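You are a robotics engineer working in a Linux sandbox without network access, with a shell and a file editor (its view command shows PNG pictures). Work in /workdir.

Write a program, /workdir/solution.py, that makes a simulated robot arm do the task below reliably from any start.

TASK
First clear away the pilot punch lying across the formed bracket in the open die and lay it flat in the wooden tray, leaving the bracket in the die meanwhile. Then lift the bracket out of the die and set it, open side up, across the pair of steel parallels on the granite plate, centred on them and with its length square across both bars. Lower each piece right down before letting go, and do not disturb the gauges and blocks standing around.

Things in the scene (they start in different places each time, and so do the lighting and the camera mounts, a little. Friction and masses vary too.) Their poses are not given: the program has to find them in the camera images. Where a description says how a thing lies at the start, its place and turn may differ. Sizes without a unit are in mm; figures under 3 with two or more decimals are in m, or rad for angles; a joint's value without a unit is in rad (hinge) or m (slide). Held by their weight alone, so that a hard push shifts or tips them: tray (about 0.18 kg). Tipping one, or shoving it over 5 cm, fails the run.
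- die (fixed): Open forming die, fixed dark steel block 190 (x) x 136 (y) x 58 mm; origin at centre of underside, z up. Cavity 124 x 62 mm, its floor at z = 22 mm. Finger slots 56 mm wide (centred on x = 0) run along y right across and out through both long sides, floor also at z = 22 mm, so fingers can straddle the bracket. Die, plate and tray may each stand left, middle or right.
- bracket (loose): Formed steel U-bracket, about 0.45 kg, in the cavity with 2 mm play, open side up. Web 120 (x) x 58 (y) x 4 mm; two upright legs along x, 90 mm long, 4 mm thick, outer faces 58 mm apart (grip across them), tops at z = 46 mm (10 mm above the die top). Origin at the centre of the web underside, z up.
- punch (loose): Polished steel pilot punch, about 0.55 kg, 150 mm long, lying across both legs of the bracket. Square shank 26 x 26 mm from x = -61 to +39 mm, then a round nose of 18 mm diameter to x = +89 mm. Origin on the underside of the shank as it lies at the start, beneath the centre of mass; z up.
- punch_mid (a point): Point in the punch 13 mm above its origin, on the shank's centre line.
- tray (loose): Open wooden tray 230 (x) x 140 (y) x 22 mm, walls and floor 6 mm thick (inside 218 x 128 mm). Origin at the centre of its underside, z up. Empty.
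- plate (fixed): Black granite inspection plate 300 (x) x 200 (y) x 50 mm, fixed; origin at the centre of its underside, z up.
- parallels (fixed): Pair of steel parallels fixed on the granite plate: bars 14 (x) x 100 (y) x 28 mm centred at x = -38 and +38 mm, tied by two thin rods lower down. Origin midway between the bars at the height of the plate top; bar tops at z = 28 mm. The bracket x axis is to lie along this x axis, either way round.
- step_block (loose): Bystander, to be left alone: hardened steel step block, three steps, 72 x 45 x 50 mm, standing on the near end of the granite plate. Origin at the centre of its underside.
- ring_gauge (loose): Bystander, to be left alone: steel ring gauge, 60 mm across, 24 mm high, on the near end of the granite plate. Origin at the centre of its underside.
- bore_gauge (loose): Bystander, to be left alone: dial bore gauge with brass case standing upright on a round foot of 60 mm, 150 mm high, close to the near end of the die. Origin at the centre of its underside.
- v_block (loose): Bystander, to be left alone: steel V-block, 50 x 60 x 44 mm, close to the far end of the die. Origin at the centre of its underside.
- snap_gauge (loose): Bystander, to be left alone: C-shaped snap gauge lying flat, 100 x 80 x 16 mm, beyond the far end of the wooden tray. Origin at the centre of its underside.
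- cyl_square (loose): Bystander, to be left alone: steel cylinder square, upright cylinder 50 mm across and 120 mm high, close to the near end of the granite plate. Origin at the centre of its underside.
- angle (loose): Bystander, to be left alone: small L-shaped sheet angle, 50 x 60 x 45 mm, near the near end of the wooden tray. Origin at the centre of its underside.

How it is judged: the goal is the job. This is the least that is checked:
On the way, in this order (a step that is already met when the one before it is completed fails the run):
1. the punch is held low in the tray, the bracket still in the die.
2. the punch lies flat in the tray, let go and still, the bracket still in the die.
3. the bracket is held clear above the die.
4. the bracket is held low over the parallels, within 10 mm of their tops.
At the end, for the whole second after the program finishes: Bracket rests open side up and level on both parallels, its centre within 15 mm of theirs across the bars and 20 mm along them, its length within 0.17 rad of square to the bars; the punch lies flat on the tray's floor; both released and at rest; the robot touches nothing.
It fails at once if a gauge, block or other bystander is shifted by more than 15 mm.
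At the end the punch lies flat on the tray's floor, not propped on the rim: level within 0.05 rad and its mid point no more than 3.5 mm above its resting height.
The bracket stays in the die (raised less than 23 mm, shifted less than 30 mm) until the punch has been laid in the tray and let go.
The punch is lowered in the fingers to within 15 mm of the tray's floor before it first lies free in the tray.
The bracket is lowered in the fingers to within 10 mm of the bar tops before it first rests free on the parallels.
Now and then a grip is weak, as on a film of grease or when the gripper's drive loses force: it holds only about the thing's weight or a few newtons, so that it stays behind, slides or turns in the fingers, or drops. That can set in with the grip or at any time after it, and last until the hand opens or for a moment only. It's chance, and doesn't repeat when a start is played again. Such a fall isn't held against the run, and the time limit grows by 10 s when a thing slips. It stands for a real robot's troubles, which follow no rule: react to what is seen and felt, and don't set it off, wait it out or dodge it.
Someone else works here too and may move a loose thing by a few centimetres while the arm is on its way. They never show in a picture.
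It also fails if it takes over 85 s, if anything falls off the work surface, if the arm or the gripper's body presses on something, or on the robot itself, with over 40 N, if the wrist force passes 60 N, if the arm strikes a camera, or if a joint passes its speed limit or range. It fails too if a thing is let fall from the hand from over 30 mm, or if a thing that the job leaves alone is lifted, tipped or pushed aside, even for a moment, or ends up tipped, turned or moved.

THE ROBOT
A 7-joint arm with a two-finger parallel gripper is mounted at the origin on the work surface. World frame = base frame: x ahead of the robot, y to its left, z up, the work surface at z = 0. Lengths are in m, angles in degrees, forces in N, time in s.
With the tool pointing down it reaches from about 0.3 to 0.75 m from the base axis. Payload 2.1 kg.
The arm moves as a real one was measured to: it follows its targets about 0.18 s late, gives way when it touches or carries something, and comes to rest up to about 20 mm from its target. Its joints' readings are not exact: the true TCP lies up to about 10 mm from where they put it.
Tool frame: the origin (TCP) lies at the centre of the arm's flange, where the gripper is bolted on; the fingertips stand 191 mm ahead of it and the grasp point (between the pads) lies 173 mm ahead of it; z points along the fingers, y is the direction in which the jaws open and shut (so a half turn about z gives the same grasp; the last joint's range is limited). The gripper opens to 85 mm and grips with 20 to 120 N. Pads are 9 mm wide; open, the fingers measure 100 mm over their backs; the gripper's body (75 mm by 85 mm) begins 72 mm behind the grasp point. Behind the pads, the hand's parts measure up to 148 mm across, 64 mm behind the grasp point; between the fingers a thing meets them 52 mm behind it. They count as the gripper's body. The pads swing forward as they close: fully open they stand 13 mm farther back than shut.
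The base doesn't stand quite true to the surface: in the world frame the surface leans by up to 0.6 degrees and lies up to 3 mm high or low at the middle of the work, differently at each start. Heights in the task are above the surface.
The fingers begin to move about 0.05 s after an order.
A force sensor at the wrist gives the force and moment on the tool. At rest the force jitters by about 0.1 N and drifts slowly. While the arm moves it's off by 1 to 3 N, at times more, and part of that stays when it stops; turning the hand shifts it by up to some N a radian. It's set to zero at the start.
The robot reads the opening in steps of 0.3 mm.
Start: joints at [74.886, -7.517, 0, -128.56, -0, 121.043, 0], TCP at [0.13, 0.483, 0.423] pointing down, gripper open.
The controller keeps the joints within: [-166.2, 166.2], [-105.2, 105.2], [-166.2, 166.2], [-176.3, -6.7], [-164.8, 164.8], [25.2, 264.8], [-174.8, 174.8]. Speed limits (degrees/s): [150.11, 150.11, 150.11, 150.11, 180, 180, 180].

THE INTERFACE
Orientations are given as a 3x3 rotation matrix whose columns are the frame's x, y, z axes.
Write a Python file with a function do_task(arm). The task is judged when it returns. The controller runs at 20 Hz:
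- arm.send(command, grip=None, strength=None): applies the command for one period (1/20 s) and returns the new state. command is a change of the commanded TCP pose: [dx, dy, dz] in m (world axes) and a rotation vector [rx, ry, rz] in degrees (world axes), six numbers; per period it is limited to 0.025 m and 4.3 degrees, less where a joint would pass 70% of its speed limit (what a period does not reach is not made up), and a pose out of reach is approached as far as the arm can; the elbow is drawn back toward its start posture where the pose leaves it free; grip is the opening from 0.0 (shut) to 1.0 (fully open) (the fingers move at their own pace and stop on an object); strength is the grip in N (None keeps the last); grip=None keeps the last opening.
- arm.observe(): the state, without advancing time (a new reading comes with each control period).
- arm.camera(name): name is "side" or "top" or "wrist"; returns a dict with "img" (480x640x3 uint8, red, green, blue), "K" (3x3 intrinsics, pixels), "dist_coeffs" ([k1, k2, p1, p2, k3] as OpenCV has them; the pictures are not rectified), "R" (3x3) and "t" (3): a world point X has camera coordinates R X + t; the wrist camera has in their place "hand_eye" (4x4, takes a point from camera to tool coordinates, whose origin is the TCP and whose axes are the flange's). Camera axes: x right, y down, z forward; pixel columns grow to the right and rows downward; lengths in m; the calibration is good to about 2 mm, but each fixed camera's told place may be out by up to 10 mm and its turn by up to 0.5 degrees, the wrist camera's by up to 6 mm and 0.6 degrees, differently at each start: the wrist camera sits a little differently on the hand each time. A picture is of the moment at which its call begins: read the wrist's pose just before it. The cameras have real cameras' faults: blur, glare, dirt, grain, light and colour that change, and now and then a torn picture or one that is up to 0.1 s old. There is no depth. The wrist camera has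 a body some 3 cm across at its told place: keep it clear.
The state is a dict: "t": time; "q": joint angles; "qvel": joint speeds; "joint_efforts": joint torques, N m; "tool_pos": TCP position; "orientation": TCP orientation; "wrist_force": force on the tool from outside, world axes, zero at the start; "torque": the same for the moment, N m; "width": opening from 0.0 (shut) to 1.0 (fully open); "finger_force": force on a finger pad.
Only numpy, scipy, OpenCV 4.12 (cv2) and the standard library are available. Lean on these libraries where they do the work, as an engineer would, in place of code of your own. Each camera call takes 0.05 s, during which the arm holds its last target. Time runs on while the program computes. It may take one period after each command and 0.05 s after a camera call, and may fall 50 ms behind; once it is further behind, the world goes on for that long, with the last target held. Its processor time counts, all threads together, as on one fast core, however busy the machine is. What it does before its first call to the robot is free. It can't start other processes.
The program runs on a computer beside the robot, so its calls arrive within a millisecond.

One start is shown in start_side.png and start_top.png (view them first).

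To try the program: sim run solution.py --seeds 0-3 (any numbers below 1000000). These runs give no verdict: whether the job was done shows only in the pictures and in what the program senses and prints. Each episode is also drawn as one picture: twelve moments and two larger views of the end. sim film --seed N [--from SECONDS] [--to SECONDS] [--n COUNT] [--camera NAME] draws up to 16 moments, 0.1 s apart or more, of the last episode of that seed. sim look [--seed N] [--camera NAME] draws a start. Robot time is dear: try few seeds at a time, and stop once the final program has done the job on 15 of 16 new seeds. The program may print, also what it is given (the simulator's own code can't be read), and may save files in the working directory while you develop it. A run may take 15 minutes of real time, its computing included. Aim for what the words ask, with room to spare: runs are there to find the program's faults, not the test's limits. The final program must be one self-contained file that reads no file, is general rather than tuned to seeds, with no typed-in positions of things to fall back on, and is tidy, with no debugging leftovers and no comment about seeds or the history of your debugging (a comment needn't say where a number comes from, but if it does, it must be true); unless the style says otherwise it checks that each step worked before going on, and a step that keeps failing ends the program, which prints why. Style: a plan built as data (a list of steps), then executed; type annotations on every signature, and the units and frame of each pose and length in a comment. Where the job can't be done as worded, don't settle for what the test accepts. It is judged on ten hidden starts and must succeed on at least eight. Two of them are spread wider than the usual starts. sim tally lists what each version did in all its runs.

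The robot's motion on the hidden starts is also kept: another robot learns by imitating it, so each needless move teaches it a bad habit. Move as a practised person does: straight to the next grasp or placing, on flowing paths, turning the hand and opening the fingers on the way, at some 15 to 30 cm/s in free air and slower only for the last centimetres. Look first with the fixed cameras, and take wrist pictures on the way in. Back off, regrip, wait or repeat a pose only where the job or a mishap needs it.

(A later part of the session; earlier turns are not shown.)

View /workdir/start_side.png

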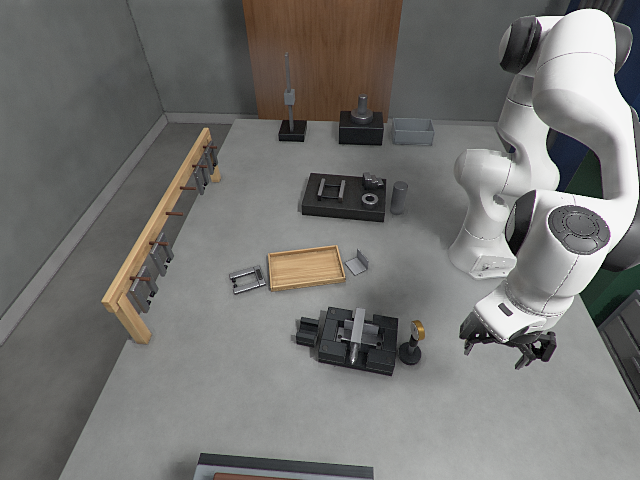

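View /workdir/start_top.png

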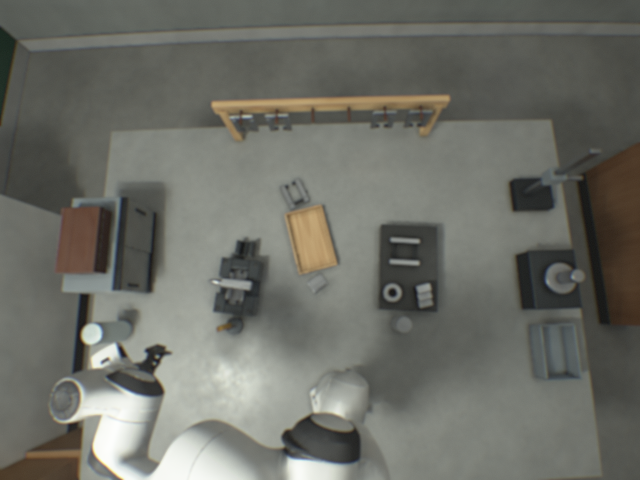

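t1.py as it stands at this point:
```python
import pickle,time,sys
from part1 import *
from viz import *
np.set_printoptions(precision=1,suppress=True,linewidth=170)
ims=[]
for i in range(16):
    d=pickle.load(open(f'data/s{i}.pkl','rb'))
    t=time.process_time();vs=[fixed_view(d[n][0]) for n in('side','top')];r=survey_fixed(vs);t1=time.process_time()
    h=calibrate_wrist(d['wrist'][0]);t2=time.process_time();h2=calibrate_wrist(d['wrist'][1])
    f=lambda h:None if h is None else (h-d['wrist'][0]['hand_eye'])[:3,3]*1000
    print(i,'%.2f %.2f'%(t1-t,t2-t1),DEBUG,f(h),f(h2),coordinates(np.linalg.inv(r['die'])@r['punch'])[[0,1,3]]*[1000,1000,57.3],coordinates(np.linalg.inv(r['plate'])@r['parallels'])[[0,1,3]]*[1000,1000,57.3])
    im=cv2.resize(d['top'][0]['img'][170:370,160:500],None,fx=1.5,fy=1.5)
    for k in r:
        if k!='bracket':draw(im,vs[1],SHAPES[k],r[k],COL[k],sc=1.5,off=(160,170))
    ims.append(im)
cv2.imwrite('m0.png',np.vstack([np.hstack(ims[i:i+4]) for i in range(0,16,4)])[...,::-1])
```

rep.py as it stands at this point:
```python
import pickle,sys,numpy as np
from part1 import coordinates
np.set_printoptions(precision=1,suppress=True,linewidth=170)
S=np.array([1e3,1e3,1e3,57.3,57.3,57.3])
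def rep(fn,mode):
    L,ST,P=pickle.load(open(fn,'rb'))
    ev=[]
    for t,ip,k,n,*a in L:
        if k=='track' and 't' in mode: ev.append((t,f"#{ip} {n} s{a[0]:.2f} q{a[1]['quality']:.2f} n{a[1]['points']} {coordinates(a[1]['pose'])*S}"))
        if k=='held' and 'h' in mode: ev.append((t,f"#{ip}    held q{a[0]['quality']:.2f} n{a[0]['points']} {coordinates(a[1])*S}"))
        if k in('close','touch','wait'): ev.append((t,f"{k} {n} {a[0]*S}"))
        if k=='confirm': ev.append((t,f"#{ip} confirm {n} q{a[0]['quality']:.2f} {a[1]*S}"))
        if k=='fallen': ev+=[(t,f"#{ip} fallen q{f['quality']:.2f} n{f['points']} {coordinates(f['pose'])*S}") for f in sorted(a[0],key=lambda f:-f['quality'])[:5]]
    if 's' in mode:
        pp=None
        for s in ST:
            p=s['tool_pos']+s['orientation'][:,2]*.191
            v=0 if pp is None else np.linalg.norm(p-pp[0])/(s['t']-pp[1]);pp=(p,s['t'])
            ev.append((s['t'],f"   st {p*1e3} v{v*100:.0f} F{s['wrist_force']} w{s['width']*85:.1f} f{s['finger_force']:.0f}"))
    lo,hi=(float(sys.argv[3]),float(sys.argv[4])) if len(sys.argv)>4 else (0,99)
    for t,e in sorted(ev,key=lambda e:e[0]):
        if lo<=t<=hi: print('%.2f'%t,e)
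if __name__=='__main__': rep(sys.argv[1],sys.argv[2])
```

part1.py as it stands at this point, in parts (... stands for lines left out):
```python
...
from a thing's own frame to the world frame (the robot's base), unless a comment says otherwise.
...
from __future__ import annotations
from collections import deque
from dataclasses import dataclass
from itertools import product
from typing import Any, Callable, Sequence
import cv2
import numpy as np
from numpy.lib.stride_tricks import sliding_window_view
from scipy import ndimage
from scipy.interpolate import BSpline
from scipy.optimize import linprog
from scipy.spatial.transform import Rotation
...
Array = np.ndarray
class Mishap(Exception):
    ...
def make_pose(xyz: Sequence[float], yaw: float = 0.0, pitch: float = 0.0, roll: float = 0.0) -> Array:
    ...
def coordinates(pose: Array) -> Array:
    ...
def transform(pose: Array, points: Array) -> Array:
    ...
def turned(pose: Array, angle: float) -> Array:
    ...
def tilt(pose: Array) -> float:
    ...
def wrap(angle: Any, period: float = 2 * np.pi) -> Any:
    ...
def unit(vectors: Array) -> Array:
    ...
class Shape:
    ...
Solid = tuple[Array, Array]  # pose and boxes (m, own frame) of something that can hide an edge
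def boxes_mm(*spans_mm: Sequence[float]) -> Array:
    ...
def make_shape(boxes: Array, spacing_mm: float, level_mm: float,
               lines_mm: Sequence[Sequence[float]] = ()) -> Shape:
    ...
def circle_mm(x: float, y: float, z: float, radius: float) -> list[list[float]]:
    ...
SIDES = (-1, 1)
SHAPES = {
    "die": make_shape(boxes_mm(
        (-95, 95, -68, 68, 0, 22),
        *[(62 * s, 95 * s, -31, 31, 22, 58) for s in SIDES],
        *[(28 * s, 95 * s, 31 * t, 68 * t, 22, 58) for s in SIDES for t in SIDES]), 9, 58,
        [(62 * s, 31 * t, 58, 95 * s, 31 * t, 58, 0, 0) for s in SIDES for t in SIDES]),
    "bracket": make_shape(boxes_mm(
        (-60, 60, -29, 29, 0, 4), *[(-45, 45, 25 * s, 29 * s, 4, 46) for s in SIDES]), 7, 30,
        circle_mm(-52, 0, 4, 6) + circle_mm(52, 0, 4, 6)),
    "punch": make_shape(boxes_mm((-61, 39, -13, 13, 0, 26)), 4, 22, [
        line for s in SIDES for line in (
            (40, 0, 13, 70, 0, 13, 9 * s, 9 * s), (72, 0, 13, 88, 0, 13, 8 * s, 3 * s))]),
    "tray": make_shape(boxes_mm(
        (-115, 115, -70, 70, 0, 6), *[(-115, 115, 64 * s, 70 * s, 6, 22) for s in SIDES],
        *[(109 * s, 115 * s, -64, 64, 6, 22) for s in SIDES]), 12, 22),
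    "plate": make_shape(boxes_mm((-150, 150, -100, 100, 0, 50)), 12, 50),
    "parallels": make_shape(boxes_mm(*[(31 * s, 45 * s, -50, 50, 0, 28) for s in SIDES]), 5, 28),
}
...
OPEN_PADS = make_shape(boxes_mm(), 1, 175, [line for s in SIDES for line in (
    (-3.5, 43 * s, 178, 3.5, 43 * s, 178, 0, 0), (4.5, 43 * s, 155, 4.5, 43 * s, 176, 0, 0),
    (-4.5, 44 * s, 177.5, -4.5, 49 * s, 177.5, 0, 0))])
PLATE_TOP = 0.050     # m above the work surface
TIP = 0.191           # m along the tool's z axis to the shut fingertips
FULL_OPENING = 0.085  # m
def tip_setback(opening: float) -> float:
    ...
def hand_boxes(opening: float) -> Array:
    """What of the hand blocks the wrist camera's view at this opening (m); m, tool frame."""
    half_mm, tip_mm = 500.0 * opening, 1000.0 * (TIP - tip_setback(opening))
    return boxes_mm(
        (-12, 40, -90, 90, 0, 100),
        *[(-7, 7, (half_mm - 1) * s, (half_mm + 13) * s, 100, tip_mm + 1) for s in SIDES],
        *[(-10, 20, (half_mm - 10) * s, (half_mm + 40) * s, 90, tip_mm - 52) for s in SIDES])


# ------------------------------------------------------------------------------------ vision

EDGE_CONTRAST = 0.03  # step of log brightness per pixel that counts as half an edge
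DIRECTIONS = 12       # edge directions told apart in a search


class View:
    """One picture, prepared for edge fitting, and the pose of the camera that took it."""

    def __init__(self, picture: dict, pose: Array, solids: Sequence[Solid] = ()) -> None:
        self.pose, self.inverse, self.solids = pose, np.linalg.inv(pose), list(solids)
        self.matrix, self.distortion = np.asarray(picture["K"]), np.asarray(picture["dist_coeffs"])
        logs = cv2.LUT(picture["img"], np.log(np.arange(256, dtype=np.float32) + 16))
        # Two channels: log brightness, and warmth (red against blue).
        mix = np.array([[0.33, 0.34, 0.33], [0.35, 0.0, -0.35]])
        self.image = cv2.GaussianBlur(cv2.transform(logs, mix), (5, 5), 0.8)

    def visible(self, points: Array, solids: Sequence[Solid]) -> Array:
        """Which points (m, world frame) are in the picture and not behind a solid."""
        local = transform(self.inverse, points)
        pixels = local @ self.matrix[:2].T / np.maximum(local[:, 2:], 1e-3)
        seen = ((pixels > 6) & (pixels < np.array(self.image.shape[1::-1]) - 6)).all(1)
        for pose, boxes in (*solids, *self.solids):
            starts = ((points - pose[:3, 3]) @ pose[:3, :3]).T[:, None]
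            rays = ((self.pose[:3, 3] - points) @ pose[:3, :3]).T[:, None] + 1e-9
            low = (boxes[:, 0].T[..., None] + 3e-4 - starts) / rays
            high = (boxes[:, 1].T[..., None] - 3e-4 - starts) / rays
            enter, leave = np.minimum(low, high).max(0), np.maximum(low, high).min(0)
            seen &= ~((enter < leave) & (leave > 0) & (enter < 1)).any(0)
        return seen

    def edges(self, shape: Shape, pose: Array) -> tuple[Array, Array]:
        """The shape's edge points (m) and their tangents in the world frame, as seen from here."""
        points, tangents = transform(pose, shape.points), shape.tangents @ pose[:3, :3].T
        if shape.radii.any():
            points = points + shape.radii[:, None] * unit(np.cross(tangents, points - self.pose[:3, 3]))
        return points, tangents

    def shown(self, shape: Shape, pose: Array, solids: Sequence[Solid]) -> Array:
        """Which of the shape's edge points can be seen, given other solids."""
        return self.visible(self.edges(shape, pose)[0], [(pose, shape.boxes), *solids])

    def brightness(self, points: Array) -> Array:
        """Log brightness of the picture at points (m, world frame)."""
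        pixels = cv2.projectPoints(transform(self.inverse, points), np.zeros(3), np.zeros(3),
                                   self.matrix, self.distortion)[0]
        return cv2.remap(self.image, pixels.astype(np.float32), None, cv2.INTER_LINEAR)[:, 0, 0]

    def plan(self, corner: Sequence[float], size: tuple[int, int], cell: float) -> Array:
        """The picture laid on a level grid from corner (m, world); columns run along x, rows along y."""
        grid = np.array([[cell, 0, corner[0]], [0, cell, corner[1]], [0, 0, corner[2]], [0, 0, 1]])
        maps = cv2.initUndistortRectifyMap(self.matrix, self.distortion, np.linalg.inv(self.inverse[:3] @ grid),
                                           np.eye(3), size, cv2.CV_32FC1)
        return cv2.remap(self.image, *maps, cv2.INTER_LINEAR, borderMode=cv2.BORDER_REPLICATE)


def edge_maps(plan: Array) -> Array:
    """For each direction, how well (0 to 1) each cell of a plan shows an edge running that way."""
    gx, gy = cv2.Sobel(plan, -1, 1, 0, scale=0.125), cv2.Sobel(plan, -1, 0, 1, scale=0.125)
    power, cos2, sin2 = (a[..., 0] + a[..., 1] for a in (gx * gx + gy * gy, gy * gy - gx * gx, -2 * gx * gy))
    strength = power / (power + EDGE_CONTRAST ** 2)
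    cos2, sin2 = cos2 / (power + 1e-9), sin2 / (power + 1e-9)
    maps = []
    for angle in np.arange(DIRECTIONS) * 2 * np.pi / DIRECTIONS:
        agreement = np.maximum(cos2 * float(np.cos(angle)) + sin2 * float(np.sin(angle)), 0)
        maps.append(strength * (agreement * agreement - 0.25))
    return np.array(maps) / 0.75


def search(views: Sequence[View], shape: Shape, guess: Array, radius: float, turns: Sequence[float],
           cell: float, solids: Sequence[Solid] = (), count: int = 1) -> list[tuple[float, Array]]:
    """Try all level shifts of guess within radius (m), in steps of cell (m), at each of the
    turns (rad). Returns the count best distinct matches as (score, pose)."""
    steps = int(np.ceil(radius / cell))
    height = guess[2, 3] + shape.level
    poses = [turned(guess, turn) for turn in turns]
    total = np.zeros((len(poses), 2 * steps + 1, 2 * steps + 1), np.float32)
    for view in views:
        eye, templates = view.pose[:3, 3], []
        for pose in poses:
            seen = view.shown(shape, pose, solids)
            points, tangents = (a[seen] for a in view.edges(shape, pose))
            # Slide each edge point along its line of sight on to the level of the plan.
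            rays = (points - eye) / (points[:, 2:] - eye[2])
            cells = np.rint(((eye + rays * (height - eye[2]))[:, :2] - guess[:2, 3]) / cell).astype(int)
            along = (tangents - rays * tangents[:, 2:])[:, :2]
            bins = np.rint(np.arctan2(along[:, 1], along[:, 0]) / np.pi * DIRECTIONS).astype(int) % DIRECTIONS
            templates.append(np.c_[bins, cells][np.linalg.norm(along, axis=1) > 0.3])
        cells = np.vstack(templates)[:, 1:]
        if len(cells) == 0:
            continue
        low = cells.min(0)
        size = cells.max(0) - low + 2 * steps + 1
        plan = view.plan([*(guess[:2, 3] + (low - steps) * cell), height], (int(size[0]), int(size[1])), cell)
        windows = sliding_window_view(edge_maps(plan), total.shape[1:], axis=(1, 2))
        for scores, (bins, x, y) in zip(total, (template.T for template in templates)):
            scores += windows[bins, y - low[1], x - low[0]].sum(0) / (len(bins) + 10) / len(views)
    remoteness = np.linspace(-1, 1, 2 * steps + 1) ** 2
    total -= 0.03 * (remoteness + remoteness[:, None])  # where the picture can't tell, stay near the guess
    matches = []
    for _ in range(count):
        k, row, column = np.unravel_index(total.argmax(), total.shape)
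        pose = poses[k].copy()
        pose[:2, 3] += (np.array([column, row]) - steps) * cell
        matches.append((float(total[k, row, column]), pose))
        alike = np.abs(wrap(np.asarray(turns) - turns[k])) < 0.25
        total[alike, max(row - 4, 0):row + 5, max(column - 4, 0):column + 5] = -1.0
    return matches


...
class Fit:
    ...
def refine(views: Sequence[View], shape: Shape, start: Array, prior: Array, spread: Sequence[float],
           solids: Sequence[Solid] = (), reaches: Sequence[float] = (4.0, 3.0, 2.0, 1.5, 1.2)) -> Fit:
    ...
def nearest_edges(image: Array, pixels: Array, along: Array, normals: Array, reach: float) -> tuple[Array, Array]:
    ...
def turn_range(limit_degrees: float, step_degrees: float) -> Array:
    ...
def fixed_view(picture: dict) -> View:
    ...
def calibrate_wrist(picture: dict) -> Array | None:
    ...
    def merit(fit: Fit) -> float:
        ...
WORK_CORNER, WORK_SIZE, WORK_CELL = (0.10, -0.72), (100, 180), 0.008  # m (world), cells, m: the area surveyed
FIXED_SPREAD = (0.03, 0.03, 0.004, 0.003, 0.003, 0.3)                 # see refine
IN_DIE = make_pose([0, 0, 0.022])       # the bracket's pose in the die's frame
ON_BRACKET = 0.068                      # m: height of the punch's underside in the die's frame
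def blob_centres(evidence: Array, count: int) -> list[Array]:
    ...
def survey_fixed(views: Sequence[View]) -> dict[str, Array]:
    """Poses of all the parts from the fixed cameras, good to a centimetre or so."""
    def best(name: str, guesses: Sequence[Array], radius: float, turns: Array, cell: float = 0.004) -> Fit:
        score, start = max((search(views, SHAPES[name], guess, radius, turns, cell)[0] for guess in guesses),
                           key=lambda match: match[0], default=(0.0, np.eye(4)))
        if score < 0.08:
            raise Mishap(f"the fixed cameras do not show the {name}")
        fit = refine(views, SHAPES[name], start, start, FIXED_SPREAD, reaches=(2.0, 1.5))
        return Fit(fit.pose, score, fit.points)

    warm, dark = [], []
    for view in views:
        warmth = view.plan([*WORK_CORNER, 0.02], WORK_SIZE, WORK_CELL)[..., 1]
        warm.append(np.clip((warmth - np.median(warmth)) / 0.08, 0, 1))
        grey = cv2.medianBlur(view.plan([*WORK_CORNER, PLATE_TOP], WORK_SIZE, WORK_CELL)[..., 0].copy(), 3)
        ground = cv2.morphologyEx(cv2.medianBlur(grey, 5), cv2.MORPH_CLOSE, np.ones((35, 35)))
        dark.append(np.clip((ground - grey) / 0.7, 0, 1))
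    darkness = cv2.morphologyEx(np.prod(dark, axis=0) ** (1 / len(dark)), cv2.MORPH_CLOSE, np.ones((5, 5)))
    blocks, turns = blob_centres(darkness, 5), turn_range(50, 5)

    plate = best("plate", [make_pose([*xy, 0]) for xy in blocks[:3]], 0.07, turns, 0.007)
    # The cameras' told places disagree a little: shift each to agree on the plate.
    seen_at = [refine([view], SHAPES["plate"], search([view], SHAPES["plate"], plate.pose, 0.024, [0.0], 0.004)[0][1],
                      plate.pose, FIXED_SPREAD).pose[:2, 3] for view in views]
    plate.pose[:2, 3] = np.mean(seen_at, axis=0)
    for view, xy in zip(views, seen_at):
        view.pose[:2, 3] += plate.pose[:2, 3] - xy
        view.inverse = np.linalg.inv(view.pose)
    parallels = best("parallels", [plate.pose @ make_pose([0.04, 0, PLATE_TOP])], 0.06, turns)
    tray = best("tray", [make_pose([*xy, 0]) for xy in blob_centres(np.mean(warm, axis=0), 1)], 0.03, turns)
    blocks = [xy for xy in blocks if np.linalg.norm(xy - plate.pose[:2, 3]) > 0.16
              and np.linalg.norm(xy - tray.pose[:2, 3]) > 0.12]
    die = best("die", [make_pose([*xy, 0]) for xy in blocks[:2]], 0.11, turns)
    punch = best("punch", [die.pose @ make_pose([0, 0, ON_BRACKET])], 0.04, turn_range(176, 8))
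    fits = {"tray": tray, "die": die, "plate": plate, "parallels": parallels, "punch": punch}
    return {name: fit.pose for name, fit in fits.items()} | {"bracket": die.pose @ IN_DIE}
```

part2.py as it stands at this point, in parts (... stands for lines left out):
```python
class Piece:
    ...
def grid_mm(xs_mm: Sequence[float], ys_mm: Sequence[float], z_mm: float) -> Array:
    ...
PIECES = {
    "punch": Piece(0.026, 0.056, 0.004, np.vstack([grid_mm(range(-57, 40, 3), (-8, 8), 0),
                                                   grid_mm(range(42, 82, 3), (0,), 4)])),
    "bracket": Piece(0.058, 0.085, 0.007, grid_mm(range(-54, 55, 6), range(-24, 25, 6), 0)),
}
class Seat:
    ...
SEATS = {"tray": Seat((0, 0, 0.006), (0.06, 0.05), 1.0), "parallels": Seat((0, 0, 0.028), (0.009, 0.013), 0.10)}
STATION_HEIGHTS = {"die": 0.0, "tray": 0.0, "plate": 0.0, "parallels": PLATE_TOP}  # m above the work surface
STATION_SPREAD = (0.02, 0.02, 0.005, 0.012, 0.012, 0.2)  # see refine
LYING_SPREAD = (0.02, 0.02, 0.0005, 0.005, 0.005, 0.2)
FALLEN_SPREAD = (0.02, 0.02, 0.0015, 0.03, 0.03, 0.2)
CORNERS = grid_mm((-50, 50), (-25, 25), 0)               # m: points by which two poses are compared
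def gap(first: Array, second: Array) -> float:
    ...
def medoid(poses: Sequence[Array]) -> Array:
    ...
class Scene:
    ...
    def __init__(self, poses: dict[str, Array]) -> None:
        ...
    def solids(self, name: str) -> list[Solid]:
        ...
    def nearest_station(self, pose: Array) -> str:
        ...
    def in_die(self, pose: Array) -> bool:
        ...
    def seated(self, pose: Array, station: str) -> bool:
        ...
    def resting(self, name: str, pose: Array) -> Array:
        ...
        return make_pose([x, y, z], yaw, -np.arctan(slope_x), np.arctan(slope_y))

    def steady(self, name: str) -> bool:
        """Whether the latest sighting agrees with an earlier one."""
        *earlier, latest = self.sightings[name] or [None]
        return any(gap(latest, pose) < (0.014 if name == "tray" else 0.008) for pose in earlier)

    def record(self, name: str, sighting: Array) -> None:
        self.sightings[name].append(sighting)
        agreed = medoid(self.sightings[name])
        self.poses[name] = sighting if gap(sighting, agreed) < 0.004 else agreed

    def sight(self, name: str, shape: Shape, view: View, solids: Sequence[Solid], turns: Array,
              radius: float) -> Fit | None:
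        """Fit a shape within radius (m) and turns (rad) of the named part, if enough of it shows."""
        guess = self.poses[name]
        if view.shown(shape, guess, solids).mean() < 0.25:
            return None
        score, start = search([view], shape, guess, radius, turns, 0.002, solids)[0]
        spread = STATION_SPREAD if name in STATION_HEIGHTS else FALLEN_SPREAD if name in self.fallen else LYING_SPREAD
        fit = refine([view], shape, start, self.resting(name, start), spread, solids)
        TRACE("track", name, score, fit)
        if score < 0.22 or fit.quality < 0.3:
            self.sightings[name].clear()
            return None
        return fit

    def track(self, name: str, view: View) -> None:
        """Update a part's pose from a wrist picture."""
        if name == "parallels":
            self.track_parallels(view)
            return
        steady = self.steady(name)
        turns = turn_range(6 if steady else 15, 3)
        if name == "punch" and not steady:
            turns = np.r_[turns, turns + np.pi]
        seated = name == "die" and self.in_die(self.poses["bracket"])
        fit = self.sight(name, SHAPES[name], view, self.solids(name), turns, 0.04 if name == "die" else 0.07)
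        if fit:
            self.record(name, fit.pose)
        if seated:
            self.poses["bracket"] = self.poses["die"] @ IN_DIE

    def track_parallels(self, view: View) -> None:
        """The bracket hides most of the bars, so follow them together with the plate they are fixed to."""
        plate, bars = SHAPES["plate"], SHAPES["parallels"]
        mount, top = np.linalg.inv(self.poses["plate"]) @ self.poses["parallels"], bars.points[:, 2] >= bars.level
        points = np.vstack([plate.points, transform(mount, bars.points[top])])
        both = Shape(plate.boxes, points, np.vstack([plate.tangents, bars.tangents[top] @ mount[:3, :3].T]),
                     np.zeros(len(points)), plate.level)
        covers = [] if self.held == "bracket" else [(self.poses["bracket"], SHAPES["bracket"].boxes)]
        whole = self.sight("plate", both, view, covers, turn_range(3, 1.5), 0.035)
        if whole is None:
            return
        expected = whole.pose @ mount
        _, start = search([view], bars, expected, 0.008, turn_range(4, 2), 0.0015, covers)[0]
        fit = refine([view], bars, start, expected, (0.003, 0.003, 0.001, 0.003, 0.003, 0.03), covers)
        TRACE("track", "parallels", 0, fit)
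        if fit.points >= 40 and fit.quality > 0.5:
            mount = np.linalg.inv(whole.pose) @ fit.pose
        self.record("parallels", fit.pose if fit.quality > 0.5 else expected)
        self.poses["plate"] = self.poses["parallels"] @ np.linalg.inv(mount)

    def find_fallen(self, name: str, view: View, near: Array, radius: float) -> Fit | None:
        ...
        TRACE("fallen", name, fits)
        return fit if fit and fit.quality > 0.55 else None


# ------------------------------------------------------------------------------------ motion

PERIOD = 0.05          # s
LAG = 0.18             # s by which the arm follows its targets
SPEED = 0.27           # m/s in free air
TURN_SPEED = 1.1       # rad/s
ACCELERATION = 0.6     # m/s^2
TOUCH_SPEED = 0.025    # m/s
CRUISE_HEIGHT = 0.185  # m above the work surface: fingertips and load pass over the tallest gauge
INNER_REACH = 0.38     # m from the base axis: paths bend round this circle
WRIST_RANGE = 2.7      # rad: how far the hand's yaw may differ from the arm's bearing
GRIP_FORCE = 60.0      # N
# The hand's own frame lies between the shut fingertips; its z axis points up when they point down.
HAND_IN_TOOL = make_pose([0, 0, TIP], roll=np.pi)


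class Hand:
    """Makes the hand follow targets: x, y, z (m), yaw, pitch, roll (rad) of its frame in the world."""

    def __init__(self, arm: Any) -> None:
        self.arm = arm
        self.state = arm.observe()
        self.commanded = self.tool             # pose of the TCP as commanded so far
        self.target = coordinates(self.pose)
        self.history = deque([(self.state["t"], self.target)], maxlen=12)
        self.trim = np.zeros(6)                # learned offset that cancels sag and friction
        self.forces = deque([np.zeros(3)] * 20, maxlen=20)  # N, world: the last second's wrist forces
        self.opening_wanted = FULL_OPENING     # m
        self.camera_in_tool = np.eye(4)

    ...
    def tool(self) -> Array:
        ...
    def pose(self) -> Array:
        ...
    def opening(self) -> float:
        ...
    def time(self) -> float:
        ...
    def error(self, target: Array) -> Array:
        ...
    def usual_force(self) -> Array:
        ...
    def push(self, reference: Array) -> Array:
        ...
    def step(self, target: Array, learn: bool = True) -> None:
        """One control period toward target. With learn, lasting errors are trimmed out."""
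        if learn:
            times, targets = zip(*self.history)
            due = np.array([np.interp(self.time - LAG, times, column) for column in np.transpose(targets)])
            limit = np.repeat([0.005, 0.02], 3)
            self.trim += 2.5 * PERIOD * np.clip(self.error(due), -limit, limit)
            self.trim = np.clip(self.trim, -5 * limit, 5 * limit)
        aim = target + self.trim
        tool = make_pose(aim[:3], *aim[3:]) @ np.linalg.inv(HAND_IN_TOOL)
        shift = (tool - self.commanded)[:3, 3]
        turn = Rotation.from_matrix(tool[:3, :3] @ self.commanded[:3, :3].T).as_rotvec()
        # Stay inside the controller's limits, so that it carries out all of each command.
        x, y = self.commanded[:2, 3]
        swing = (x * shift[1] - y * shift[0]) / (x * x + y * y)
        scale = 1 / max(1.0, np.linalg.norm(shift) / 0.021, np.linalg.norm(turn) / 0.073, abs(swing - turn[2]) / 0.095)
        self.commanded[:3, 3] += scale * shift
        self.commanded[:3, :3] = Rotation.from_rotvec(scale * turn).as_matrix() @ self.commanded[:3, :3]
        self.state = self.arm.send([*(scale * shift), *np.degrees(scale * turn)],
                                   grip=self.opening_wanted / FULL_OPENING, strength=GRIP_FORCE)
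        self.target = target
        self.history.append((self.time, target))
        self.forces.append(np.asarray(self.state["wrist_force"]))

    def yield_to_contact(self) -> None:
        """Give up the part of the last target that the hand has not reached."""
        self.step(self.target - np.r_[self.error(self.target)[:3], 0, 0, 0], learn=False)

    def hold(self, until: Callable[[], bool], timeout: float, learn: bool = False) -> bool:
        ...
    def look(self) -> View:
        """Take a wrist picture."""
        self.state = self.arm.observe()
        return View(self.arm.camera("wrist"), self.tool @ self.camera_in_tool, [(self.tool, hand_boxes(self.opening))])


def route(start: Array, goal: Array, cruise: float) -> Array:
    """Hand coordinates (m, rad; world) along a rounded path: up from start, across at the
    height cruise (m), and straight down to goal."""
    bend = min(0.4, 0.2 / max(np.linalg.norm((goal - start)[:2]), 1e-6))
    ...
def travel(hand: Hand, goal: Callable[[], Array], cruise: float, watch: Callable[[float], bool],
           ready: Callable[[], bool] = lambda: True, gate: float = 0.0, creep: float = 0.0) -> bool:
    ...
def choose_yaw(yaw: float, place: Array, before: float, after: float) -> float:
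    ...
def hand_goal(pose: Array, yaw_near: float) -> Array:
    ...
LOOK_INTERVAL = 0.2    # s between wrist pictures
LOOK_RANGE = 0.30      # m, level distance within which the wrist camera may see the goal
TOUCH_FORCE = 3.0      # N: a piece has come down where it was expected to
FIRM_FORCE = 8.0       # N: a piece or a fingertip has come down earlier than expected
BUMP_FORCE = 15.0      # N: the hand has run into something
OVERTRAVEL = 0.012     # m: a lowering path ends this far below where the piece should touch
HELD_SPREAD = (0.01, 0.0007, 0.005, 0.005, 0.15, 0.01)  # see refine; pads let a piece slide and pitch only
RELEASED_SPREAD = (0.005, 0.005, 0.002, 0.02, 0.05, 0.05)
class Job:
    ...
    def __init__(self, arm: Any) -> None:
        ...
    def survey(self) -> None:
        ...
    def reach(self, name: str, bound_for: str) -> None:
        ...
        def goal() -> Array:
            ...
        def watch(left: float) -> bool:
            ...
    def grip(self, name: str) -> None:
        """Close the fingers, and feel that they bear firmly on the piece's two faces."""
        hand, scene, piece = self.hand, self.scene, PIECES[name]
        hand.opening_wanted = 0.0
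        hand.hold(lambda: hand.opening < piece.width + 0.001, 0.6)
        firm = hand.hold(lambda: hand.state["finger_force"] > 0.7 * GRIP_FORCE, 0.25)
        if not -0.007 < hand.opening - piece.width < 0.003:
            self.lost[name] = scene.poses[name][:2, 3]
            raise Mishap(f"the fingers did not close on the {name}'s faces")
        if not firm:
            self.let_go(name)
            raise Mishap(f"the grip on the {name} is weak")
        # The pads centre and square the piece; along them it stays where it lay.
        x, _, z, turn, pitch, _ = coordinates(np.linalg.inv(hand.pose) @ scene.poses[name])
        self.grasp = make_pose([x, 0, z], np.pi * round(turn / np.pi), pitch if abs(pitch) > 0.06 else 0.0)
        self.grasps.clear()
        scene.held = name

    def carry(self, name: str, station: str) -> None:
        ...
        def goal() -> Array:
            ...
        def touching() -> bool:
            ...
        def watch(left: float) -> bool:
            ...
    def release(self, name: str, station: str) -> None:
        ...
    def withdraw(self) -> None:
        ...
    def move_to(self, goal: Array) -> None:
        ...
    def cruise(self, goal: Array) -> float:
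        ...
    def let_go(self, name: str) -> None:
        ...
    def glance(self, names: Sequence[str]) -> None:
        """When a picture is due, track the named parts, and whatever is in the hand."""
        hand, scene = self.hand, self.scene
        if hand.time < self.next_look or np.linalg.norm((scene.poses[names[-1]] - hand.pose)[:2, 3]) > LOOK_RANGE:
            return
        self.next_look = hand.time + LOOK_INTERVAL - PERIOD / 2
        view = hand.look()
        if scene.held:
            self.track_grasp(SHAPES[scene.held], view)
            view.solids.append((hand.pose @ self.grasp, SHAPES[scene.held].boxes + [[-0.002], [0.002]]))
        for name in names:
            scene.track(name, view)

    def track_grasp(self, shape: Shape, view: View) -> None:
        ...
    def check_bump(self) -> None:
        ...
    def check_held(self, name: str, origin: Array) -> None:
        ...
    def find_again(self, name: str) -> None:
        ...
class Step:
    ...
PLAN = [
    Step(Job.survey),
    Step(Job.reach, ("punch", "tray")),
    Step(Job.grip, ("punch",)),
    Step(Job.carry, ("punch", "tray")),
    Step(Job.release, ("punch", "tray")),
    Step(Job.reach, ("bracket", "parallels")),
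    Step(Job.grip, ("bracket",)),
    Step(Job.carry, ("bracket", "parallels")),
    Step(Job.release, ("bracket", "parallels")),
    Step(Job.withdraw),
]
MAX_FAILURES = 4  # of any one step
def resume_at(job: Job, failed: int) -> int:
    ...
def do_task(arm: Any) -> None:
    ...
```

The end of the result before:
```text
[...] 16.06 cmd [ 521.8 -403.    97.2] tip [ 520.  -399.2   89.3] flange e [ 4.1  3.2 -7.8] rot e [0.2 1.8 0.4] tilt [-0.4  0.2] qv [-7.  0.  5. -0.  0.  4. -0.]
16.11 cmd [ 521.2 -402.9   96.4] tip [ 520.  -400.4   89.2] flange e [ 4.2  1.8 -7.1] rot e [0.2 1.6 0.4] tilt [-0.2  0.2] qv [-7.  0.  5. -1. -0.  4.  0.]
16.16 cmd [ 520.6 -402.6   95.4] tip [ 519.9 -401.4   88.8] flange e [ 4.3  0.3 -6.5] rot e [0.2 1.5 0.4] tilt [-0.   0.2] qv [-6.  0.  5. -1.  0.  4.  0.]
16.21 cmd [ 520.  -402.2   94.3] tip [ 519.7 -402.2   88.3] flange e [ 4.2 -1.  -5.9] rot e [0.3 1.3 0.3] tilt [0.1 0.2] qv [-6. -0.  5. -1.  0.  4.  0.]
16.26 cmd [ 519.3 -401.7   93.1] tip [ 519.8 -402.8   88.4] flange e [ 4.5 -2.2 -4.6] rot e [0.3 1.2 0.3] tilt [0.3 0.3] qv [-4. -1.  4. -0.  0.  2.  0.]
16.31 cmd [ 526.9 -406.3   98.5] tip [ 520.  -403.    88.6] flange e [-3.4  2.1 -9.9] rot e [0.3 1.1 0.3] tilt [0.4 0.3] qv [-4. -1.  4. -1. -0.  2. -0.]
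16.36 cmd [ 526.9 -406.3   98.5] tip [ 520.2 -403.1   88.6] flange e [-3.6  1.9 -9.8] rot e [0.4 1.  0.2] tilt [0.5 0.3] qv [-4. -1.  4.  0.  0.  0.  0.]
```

```bash
cd /workdir; cat > ident.py <<'E'
import pickle,glob,numpy as np
from scipy.spatial.transform import Rotation as Rot
from scipy.signal import lfilter
np.set_printoptions(precision=2,suppress=True,linewidth=190)
D=[]
for fn in glob.glob('runs/*.pkl'):
    L,ST,P=pickle.load(open(fn,'rb'))
    s0=P[0][1];p=s0['tool_pos'].copy();R=s0['orientation'].copy();T=[];C=[];M=[]
    for s in ST:
        p=p+s['cmd'][:3];R=Rot.from_rotvec(s['cmd'][3:],degrees=True).as_matrix()@R
        T.append(s['t']);C.append(p+R[:,2]*.191);M.append(s['tool_pos']+s['orientation'][:,2]*.191)
    T,C,M=map(np.array,(T,C,M));g=np.arange(T[0],T[-1],.05)+1e-3
    C=C[np.searchsorted(T,g)-1];M=np.stack([np.interp(g,T,m) for m in M.T],1);D.append((C*1e3,M*1e3))
n=12
for ax in ([0],[1],[2],[0,1,2]):
    A=[];b=[]
    for C,M in D:
        for a in ax:
            dc=np.diff(C[:,a]);dm=np.diff(M[:,a])
            A.append(np.stack([dc[n-k:len(dc)-k] for k in range(n)],1));b.append(dm[n:])
    h=np.linalg.lstsq(np.vstack(A),np.concatenate(b),rcond=None)[0];print(ax,h,h.sum(),(h*np.arange(n)).sum()/h.sum())
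for hh in (h/h.sum(),np.array([0,0,0,.4,.6]),np.array([0,.08,.2,.26,.24,.15,.07]),np.array([0,.05,.2,.3,.28,.17])):
  ds=[M-C[0]-lfilter(hh,1,C-C[0],axis=0) for C,M in D]
  out=[np.sqrt(np.mean(np.vstack(ds)**2))]
  for al,lead in((.12,0),(.3,0),(.5,0),(1,0),(.5,1),(.5,2),(.5,3),(.7,2)):
    e=[]
    for d in ds:
        f=lfilter([al],[1,al-1],d,axis=0);f=f+lead*np.diff(f,axis=0,prepend=f[:1]);e.append(d-lfilter(np.r_[0,h/h.sum()],1,f,axis=0))
    out.append(np.sqrt(np.mean(np.vstack(e)**2)))
  print(np.array(out))
E
python3 ident.py
```

```text
[0] [-0.    0.05  0.13  0.22  0.21  0.17  0.1   0.06  0.04 -0.    0.01 -0.01] 0.9889318526156016 4.084010834590716
[1] [ 0.01  0.04  0.12  0.23  0.23  0.22  0.17  0.1   0.02 -0.03 -0.04 -0.06] 0.9969812210724268 3.4660556294328964
[2] [-0.05  0.05  0.11  0.19  0.24  0.23  0.2   0.16  0.06 -0.03 -0.05 -0.09] 1.003699899853684 3.8992985119336185
[0, 1, 2] [-0.02  0.04  0.11  0.21  0.24  0.23  0.18  0.12  0.04 -0.03 -0.04 -0.07] 0.997349174236988 3.7754391992026943
[6.94 4.24 3.62 3.34 3.03 3.03 2.81 2.72 2.64]
[7.12 4.68 4.21 3.98 3.68 3.68 3.5  3.47 3.36]
[7.28 4.94 4.49 4.23 3.87 3.87 3.64 3.57 3.44]
[7.37 5.02 4.55 4.29 3.93 3.93 3.71 3.65 3.52]
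```

```bash
cd /workdir; python3 - <<'E'
def sub(s,a,b,new):
    i=s.index(a); j=s.index(b,i); return s[:i]+new+s[j:]
s=open('part1.py').read()
s=sub(s,"class View:","def edge_maps",'''class View:
    """One picture, prepared for edge fitting, and the pose of the camera that took it."""

    def __init__(self, picture: dict, pose: Array) -> None:
        self.pose, self.inverse = pose, np.linalg.inv(pose)
        self.matrix, self.distortion = np.asarray(picture["K"]), np.asarray(picture["dist_coeffs"])
        logs = cv2.LUT(picture["img"], np.log(np.arange(256, dtype=np.float32) + 16))
        # Two channels: log brightness, and warmth (red against blue).
        mix = np.array([[0.33, 0.34, 0.33], [0.35, 0.0, -0.35]])
        self.image = cv2.GaussianBlur(cv2.transform(logs, mix), (5, 5), 0.8)
        self.clear = np.zeros(self.image.shape[:2], np.uint8)  # 1 where the picture shows the scene
        self.clear[5:-5, 5:-5] = 1

    def pixels(self, points: Array) -> Array:
        """Where points (m, world frame) fall in the picture."""
        local = transform(self.inverse, points)
        local[:, 2] = np.maximum(local[:, 2], 0.4 * np.linalg.norm(local, axis=1))  # far off the picture anyway
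        return cv2.projectPoints(local, np.zeros(3), np.zeros(3), self.matrix, self.distortion)[0].astype(np.float32)

    def cover(self, pose: Array, boxes: Array) -> None:
        """Mark as unusable what is behind these boxes (m, in the frame of pose)."""
        for box in boxes:
            outline = cv2.convexHull(self.pixels(transform(pose, np.array(list(product(*box.T))))))
            cv2.fillConvexPoly(self.clear, np.rint(outline).astype(np.int32), 0)

    def brightness(self, points: Array) -> Array:
        """Log brightness of the picture at points (m, world frame)."""
        return cv2.remap(self.image, self.pixels(points), None, cv2.INTER_LINEAR)[:, 0, 0]

    def edges(self, shape: Shape, pose: Array) -> tuple[Array, Array]:
        """The shape's edge points (m) and their tangents in the world frame, as seen from here."""
        points, tangents = transform(pose, shape.points), shape.tangents @ pose[:3, :3].T
        if shape.radii.any():
            points = points + shape.radii[:, None] * unit(np.cross(tangents, points - self.pose[:3, 3]))
        return points, tangents

    def facing(self, shape: Shape, pose: Array, solids: Sequence[Solid]) -> Array:
        """Which of the shape's edge points are hidden neither by the shape nor by other solids."""
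        points = self.edges(shape, pose)[0]
        free = np.ones(len(points), bool)
        for frame, boxes in ((pose, shape.boxes), *solids):
            starts = ((points - frame[:3, 3]) @ frame[:3, :3]).T[:, None]
            rays = ((self.pose[:3, 3] - points) @ frame[:3, :3]).T[:, None] + 1e-9
            low = (boxes[:, 0].T[..., None] + 3e-4 - starts) / rays
            high = (boxes[:, 1].T[..., None] - 3e-4 - starts) / rays
            enter, leave = np.minimum(low, high).max(0), np.maximum(low, high).min(0)
            free &= ~((enter < leave) & (leave > 0)).any(0)
        return free

    def shown(self, shape: Shape, pose: Array, solids: Sequence[Solid]) -> Array:
        """Which of the shape's edge points face the camera in a usable part of the picture."""
        usable = cv2.remap(self.clear, self.pixels(self.edges(shape, pose)[0]), None, cv2.INTER_NEAREST)
        return self.facing(shape, pose, solids) & (usable[:, 0] > 0)

    def plan(self, corner: Sequence[float], size: tuple[int, int], cell: float) -> tuple[Array, Array]:
        """The picture and its usable part, laid on a level grid of size cells of side cell (m)
        from corner (m, world); columns run along x, rows along y."""
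        grid = np.array([[cell, 0, corner[0]], [0, cell, corner[1]], [0, 0, corner[2]], [0, 0, 1]])
        maps = cv2.initUndistortRectifyMap(self.matrix, self.distortion, np.linalg.inv(self.inverse[:3] @ grid),
                                           np.eye(3), size, cv2.CV_32FC1)
        return (cv2.remap(self.image, *maps, cv2.INTER_LINEAR, borderMode=cv2.BORDER_REPLICATE),
                cv2.remap(self.clear, *maps, cv2.INTER_NEAREST))


''')
s=s.replace("seen = view.shown(shape, pose, solids)\n            points, tangents","seen = view.facing(shape, pose, solids)\n            points, tangents")
s=sub(s,"        plan = view.plan(","    remoteness",'''        plan, clear = view.plan([*(guess[:2, 3] + (low - steps) * cell), height], (int(size[0]), int(size[1])), cell)
        windows = sliding_window_view(edge_maps(plan) * clear, total.shape[1:], axis=(1, 2))
        usable = sliding_window_view(clear, total.shape[1:])
        for scores, (bins, x, y) in zip(total, (template.T for template in templates)):
            counted = np.maximum(usable[y - low[1], x - low[0]].sum(0, dtype=np.uint16), 0.6 * len(bins)) + 10
            scores += windows[bins, y - low[1], x - low[0]].sum(0) / counted / len(views)
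''')
s=s.replace("WORK_SIZE, WORK_CELL)[..., 1]","WORK_SIZE, WORK_CELL)[0][..., 1]").replace("WORK_SIZE, WORK_CELL)[..., 0]","WORK_SIZE, WORK_CELL)[0][..., 0]")
s=s.replace("(-12, 40, -90, 90, 0, 100)","(-12, 40, -90, 90, 70, 100)")
open('part1.py','w').write(s)

s=open('part2.py').read()
s=s.replace('''        return View(self.arm.camera("wrist"), self.tool @ self.camera_in_tool, [(self.tool, hand_boxes(self.opening))])''','''        view = View(self.arm.camera("wrist"), self.tool @ self.camera_in_tool)
        view.cover(self.tool, hand_boxes(self.opening))
        return view''')
s=s.replace("view.solids.append((hand.pose @ self.grasp, SHAPES[scene.held].boxes + [[-0.002], [0.002]]))","view.cover(hand.pose @ self.grasp, SHAPES[scene.held].boxes + [[-0.002], [0.002]])")
s=sub(s,"    def record(self","    def track_parallels",'''    def record(self, name: str, sighting: Array) -> None:
        """Take in a sighting; one far from the present belief counts only once another bears it out."""
        self.sightings[name].append(sighting)
        if self.steady(name) or gap(sighting, self.poses[name]) < 0.025:
            agreed = medoid(self.sightings[name])
            self.poses[name] = sighting if gap(sighting, agreed) < 0.004 else agreed

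    def sight(self, name: str, shape: Shape, view: View, solids: Sequence[Solid], turns: Array,
              radius: float) -> Fit | None:
        """Fit a shape within radius (m) and turns (rad) of the named part, if enough of it shows."""
        guess = self.poses[name]
        needed = (0.4 if name in STATION_HEIGHTS else 0.6) * view.facing(shape, guess, solids).sum()
        if view.shown(shape, guess, solids).sum() < needed:
            return None
        score, start = search([view], shape, guess, radius, turns, 0.002, solids)[0]
        rest = self.resting(name, start)
        spread = STATION_SPREAD if name in STATION_HEIGHTS else FALLEN_SPREAD if name in self.fallen else LYING_SPREAD
        fit = refine([view], shape, start, rest, spread, solids)
        TRACE("track", name, score, fit)
        supported = abs(rest[2, 3] - guess[2, 3]) < 0.02
        return fit if score > 0.28 and fit.quality > 0.3 and fit.points >= needed and supported else None

    def track(self, name: str, view: View) -> None:
        """Update a part's pose from a wrist picture."""
        if name == "parallels":
            self.track_parallels(view)
            return
        steady = self.steady(name)
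        turns = turn_range(6 if steady else 15, 3)
        if name == "punch" and not steady:
            turns = np.r_[turns, turns + np.pi]
        seated = name == "die" and self.in_die(self.poses["bracket"])
        fit = self.sight(name, SHAPES[name], view, self.solids(name), turns, 0.04 if name == "die" else 0.07)
        if fit:
            self.record(name, fit.pose)
        if seated:
            self.poses["bracket"] = self.poses["die"] @ IN_DIE

''')
s=s.replace('''LAG = 0.18             # s by which the arm follows its targets
''','').replace('''# The hand's own frame''','''# The share of a change of command that the arm carries out in each following period.
RESPONSE = np.array([0.0, 0.04, 0.11, 0.20, 0.23, 0.22, 0.17, 0.11, 0.04, -0.02, -0.05, -0.05])
# The hand's own frame''')
s=s.replace('''        self.history = deque([(self.state["t"], self.target)], maxlen=12)
''','''        self.history = deque([(self.time, self.target)], maxlen=len(RESPONSE) + 1)  # times and commands
''')
s=sub(s,"        if learn:\n","        aim = target + self.trim",'''        if learn:
            self.state = self.arm.observe()
            times, commands = map(np.array, zip(*self.history))
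            past = np.searchsorted(times, self.time - PERIOD * (np.arange(len(RESPONSE)) - 0.5)) - 1
            shortfall = self.error(RESPONSE @ commands[np.maximum(past, 0)])
            limit = np.repeat([0.025, 0.07], 3)
            self.trim += 0.4 * (np.clip(shortfall, -limit, limit) - self.trim)
''')
s=s.replace("        self.history.append((self.time, target))","""        sent = coordinates(self.commanded @ HAND_IN_TOOL)
        self.history.append((self.time, np.r_[sent[:3], aim[3:] + wrap(sent[3:] - aim[3:])]))""")
s=s.replace('''        self.grasps.clear()
        scene.held = name
''','''        self.grasps.clear()
        scene.held = name
        hand.target = hand.target - hand.error(hand.target)  # lift from where the piece has drawn the hand
''')
s=s.replace('''        self.step(self.target - np.r_[self.error(self.target)[:3], 0, 0, 0], learn=False)''','''        self.step(self.target - self.error(self.target) * [1, 1, 1, 0, 0, 0], learn=False)''')
open('part2.py','w').write(s)
E
sed -i 's/v=View(p,T@(p\[.hand_eye.\] if h is None else h),.*/v=View(p,T@(p["hand_eye"] if h is None else h));v.cover(T,hand_boxes(s["width"]*.085))/' pics.py
sed -i 's/,DEBUG,/,/' t1.py; python3 t1.py | cut -c1-110
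cat part1.py part2.py devtail.py > dev.py; sim run dev.py --seeds 1-4 | tee last.txt; for r in $(grep -o 'runs/r.*' last.txt); do echo $r; python3 rep.py $r x; done
```

```text
0 0.16 0.02 [-2.6  2.4  1.2] [-2.6  2.4  1.2] [-2.4  0.5 61.3] [ 57.3   8.7 -13.4]
1 0.15 0.02 [-2.  -3.4 -0. ] [-2.  -3.4 -0. ] [ -4.6 -10.5 104.3] [63.6  5.6  7.1]
2 0.15 0.02 [-3.7  1.6 -1.8] [-3.7  1.6 -1.8] [ 9.4 -0.  80.8] [ 45.4 -21.7   9.2]
3 0.15 0.02 [1.  1.  2.8] [1.  1.  2.8] [ 8.7  2.  61.4] [56.8 -6.5  6.8]
4 0.15 0.02 [ 5.   1.9 -2.9] [ 5.   1.9 -2.9] [ 0.3  3.6 90.1] [40.6 11.9  0. ]
5 0.14 0.02 [ 1.4  0.8 -5.2] [ 1.4  0.8 -5.2] [ 18.7  -4.2 103. ] [46.2 -5.3 19.8]
6 0.14 0.02 [0.3 2.4 3.5] [0.3 2.4 3.5] [11.9 -2.  71. ] [54.5 -7.6 18.1]
7 0.15 0.02 [-0.1 -0.8  0.4] [-0.1 -0.8  0.4] [13.3  1.3 72.8] [ 55.2  -3.3 -19.1]
8 0.15 0.02 [-0.8 -1.5  0.5] [-0.8 -1.5  0.5] [  3.2   0.4 114.9] [ 51.4   7.9 -15.9]
9 0.15 0.02 [0.7 2.9 0.7] [0.7 2.9 0.7] [  0.8   4.2 104.5] [50.   6.3 13.8]
10 0.15 0.02 [-2.9 -3.1 -3.6] [-2.9 -3.1 -3.6] [11.1 -7.1 78.8] [ 57.2 -21.4  17.3]
11 0.12 0.02 [2.3 0.1 2.8] [2.3 0.1 2.8] [30.4 -5.1 95.5] [48.  15.3 15.4]
12 0.15 0.02 [-3.6  2.2 -2.7] [-3.6  2.2 -2.6] [  1.2   1.9 118.2] [ 43.7  -3.3 -20.1]
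13 0.12 0.02 [0.4 3.7 1.7] [0.4 3.7 1.7] [-15.1   5.4  76.8] [ 44.5 -17.   10.8]
14 0.16 0.02 [-1.7  2.   0.9] [-1.7  2.   0.9] [ 19.4  -4.5 112.9] [63.2 14.5  9.8]
15 0.15 0.02 [ 1.1 -4.8  2.9] [ 1.1 -4.8  2.9] [-5.5 -2.2 78.3] [ 60.2 -13.4 -19.5]
seed 1: ran (20.97 s, 0.12 s of it while the program computed)
  peaks (forces smoothed over 0.04 s; joint_speed as a share of its limit): {'wrist_N': 12.26, 'joint_speed': 0.29}
  printed:
    Done in 19.7 s.
    /workdir/runs/r21853601.pkl
seed 2: ran (20.92 s, 0.07 s of it while the program computed)
  peaks (forces smoothed over 0.04 s; joint_speed as a share of its limit): {'wrist_N': 11.64, 'joint_speed': 0.39}
  printed:
    At 14.3 s, carry: the grip on the bracket slackened.
    Done in 19.6 s.
    /workdir/runs/r21854127.pkl
seed 3: ran (22.12 s, 0.12 s of it while the program computed)
  peaks (forces smoothed over 0.04 s; joint_speed as a share of its limit): {'wrist_N': 9.96, 'joint_speed': 0.38}
  printed:
    Done in 20.8 s.
    /workdir/runs/r21853708.pkl
seed 4: ran (18.12 s, 0.12 s of it while the program computed)
  peaks (forces smoothed over 0.04 s; joint_speed as a share of its limit): {'wrist_N': 10.21, 'joint_speed': 0.43}
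  printed:
    Done in 16.8 s.
    /workdir/runs/r21853974.pkl
seed 1 drawn, picture: /workdir/pics/film_26_1.png
seed 2 drawn, picture: /workdir/pics/film_26_2.png
seed 3 drawn, picture: /workdir/pics/film_26_3.png
seed 4 drawn, picture: /workdir/pics/film_26_4.png
4 run
runs/r21853601.pkl
5.87 close punch [-4.2 -0.8  3.8  0.3 -0.3 -0.7]
9.92 touch punch [-4.   2.4 -1.3 -0.8  0.3  0.4]
10.12 #20 confirm punch q0.62 [   4.6   -2.5    6.  -178.3    1.6    0.4]
13.82 close bracket [-0.2  0.2 -2.5 -0.2  0.2 -0.1]
18.42 touch bracket [-8.1 -5.2 -7.   0.   0.7 -0.1]
18.62 #35 confirm bracket q0.70 [ 5.9 -1.3 33.1  0.2 -0.9 -0.6]
runs/r21854127.pkl
4.62 close punch [-2.8 -2.7  2.9 -0.2  0.8 -0.3]
8.93 touch punch [-3.9 -2.8 -0.4 -0.   0.2 -0.1]
9.12 #20 confirm punch q0.74 [ 0.9  4.1  5.9  0.1 -3.2  0.7]
12.68 close bracket [-1.5  0.3 -1.6  0.  -0.1 -0.2]
18.38 touch bracket [-3.4  1.4  3.2 -0.   0.6 -0.2]
18.57 #36 confirm bracket q0.66 [ 4.8 -1.  27.1 -0.4 -0.1  1.1]
runs/r21853708.pkl
5.62 close punch [-2.6 -0.6  0.6 -0.5  0.8  0.4]
9.97 touch punch [-4.1 -0.7 -4.   0.   0.3  0.1]
10.18 #19 confirm punch q0.74 [ 5.8  0.2  8.9  0.1 -2.8 -0.7]
14.03 close bracket [-1.   2.3 -1.6  0.   0.2 -0.2]
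19.57 touch bracket [-6.4 -4.2  1.5 -0.1  1.   0.1]
19.77 #34 confirm bracket q0.58 [ 7.8  2.1 28.3 -0.1 -1.7  0.9]
runs/r21853974.pkl
4.12 close punch [-2.9 -2.5  4.2  0.   0.6 -0.2]
8.18 touch punch [-1.6 -1.3 -7.5  0.2  0.3 -0.2]
8.38 #25 confirm punch q0.67 [ 1.3  1.3 14.5 -0.2 -0.9  0.7]
11.68 close bracket [-0.7  0.1 -2.6  0.1 -0.  -0.2]
15.57 touch bracket [-5.1  2.3  1.4 -0.1  0.4 -0.1]
15.78 #46 confirm bracket q0.74 [ 5.6 -8.1 30.   0.   0.1  1.1]
```

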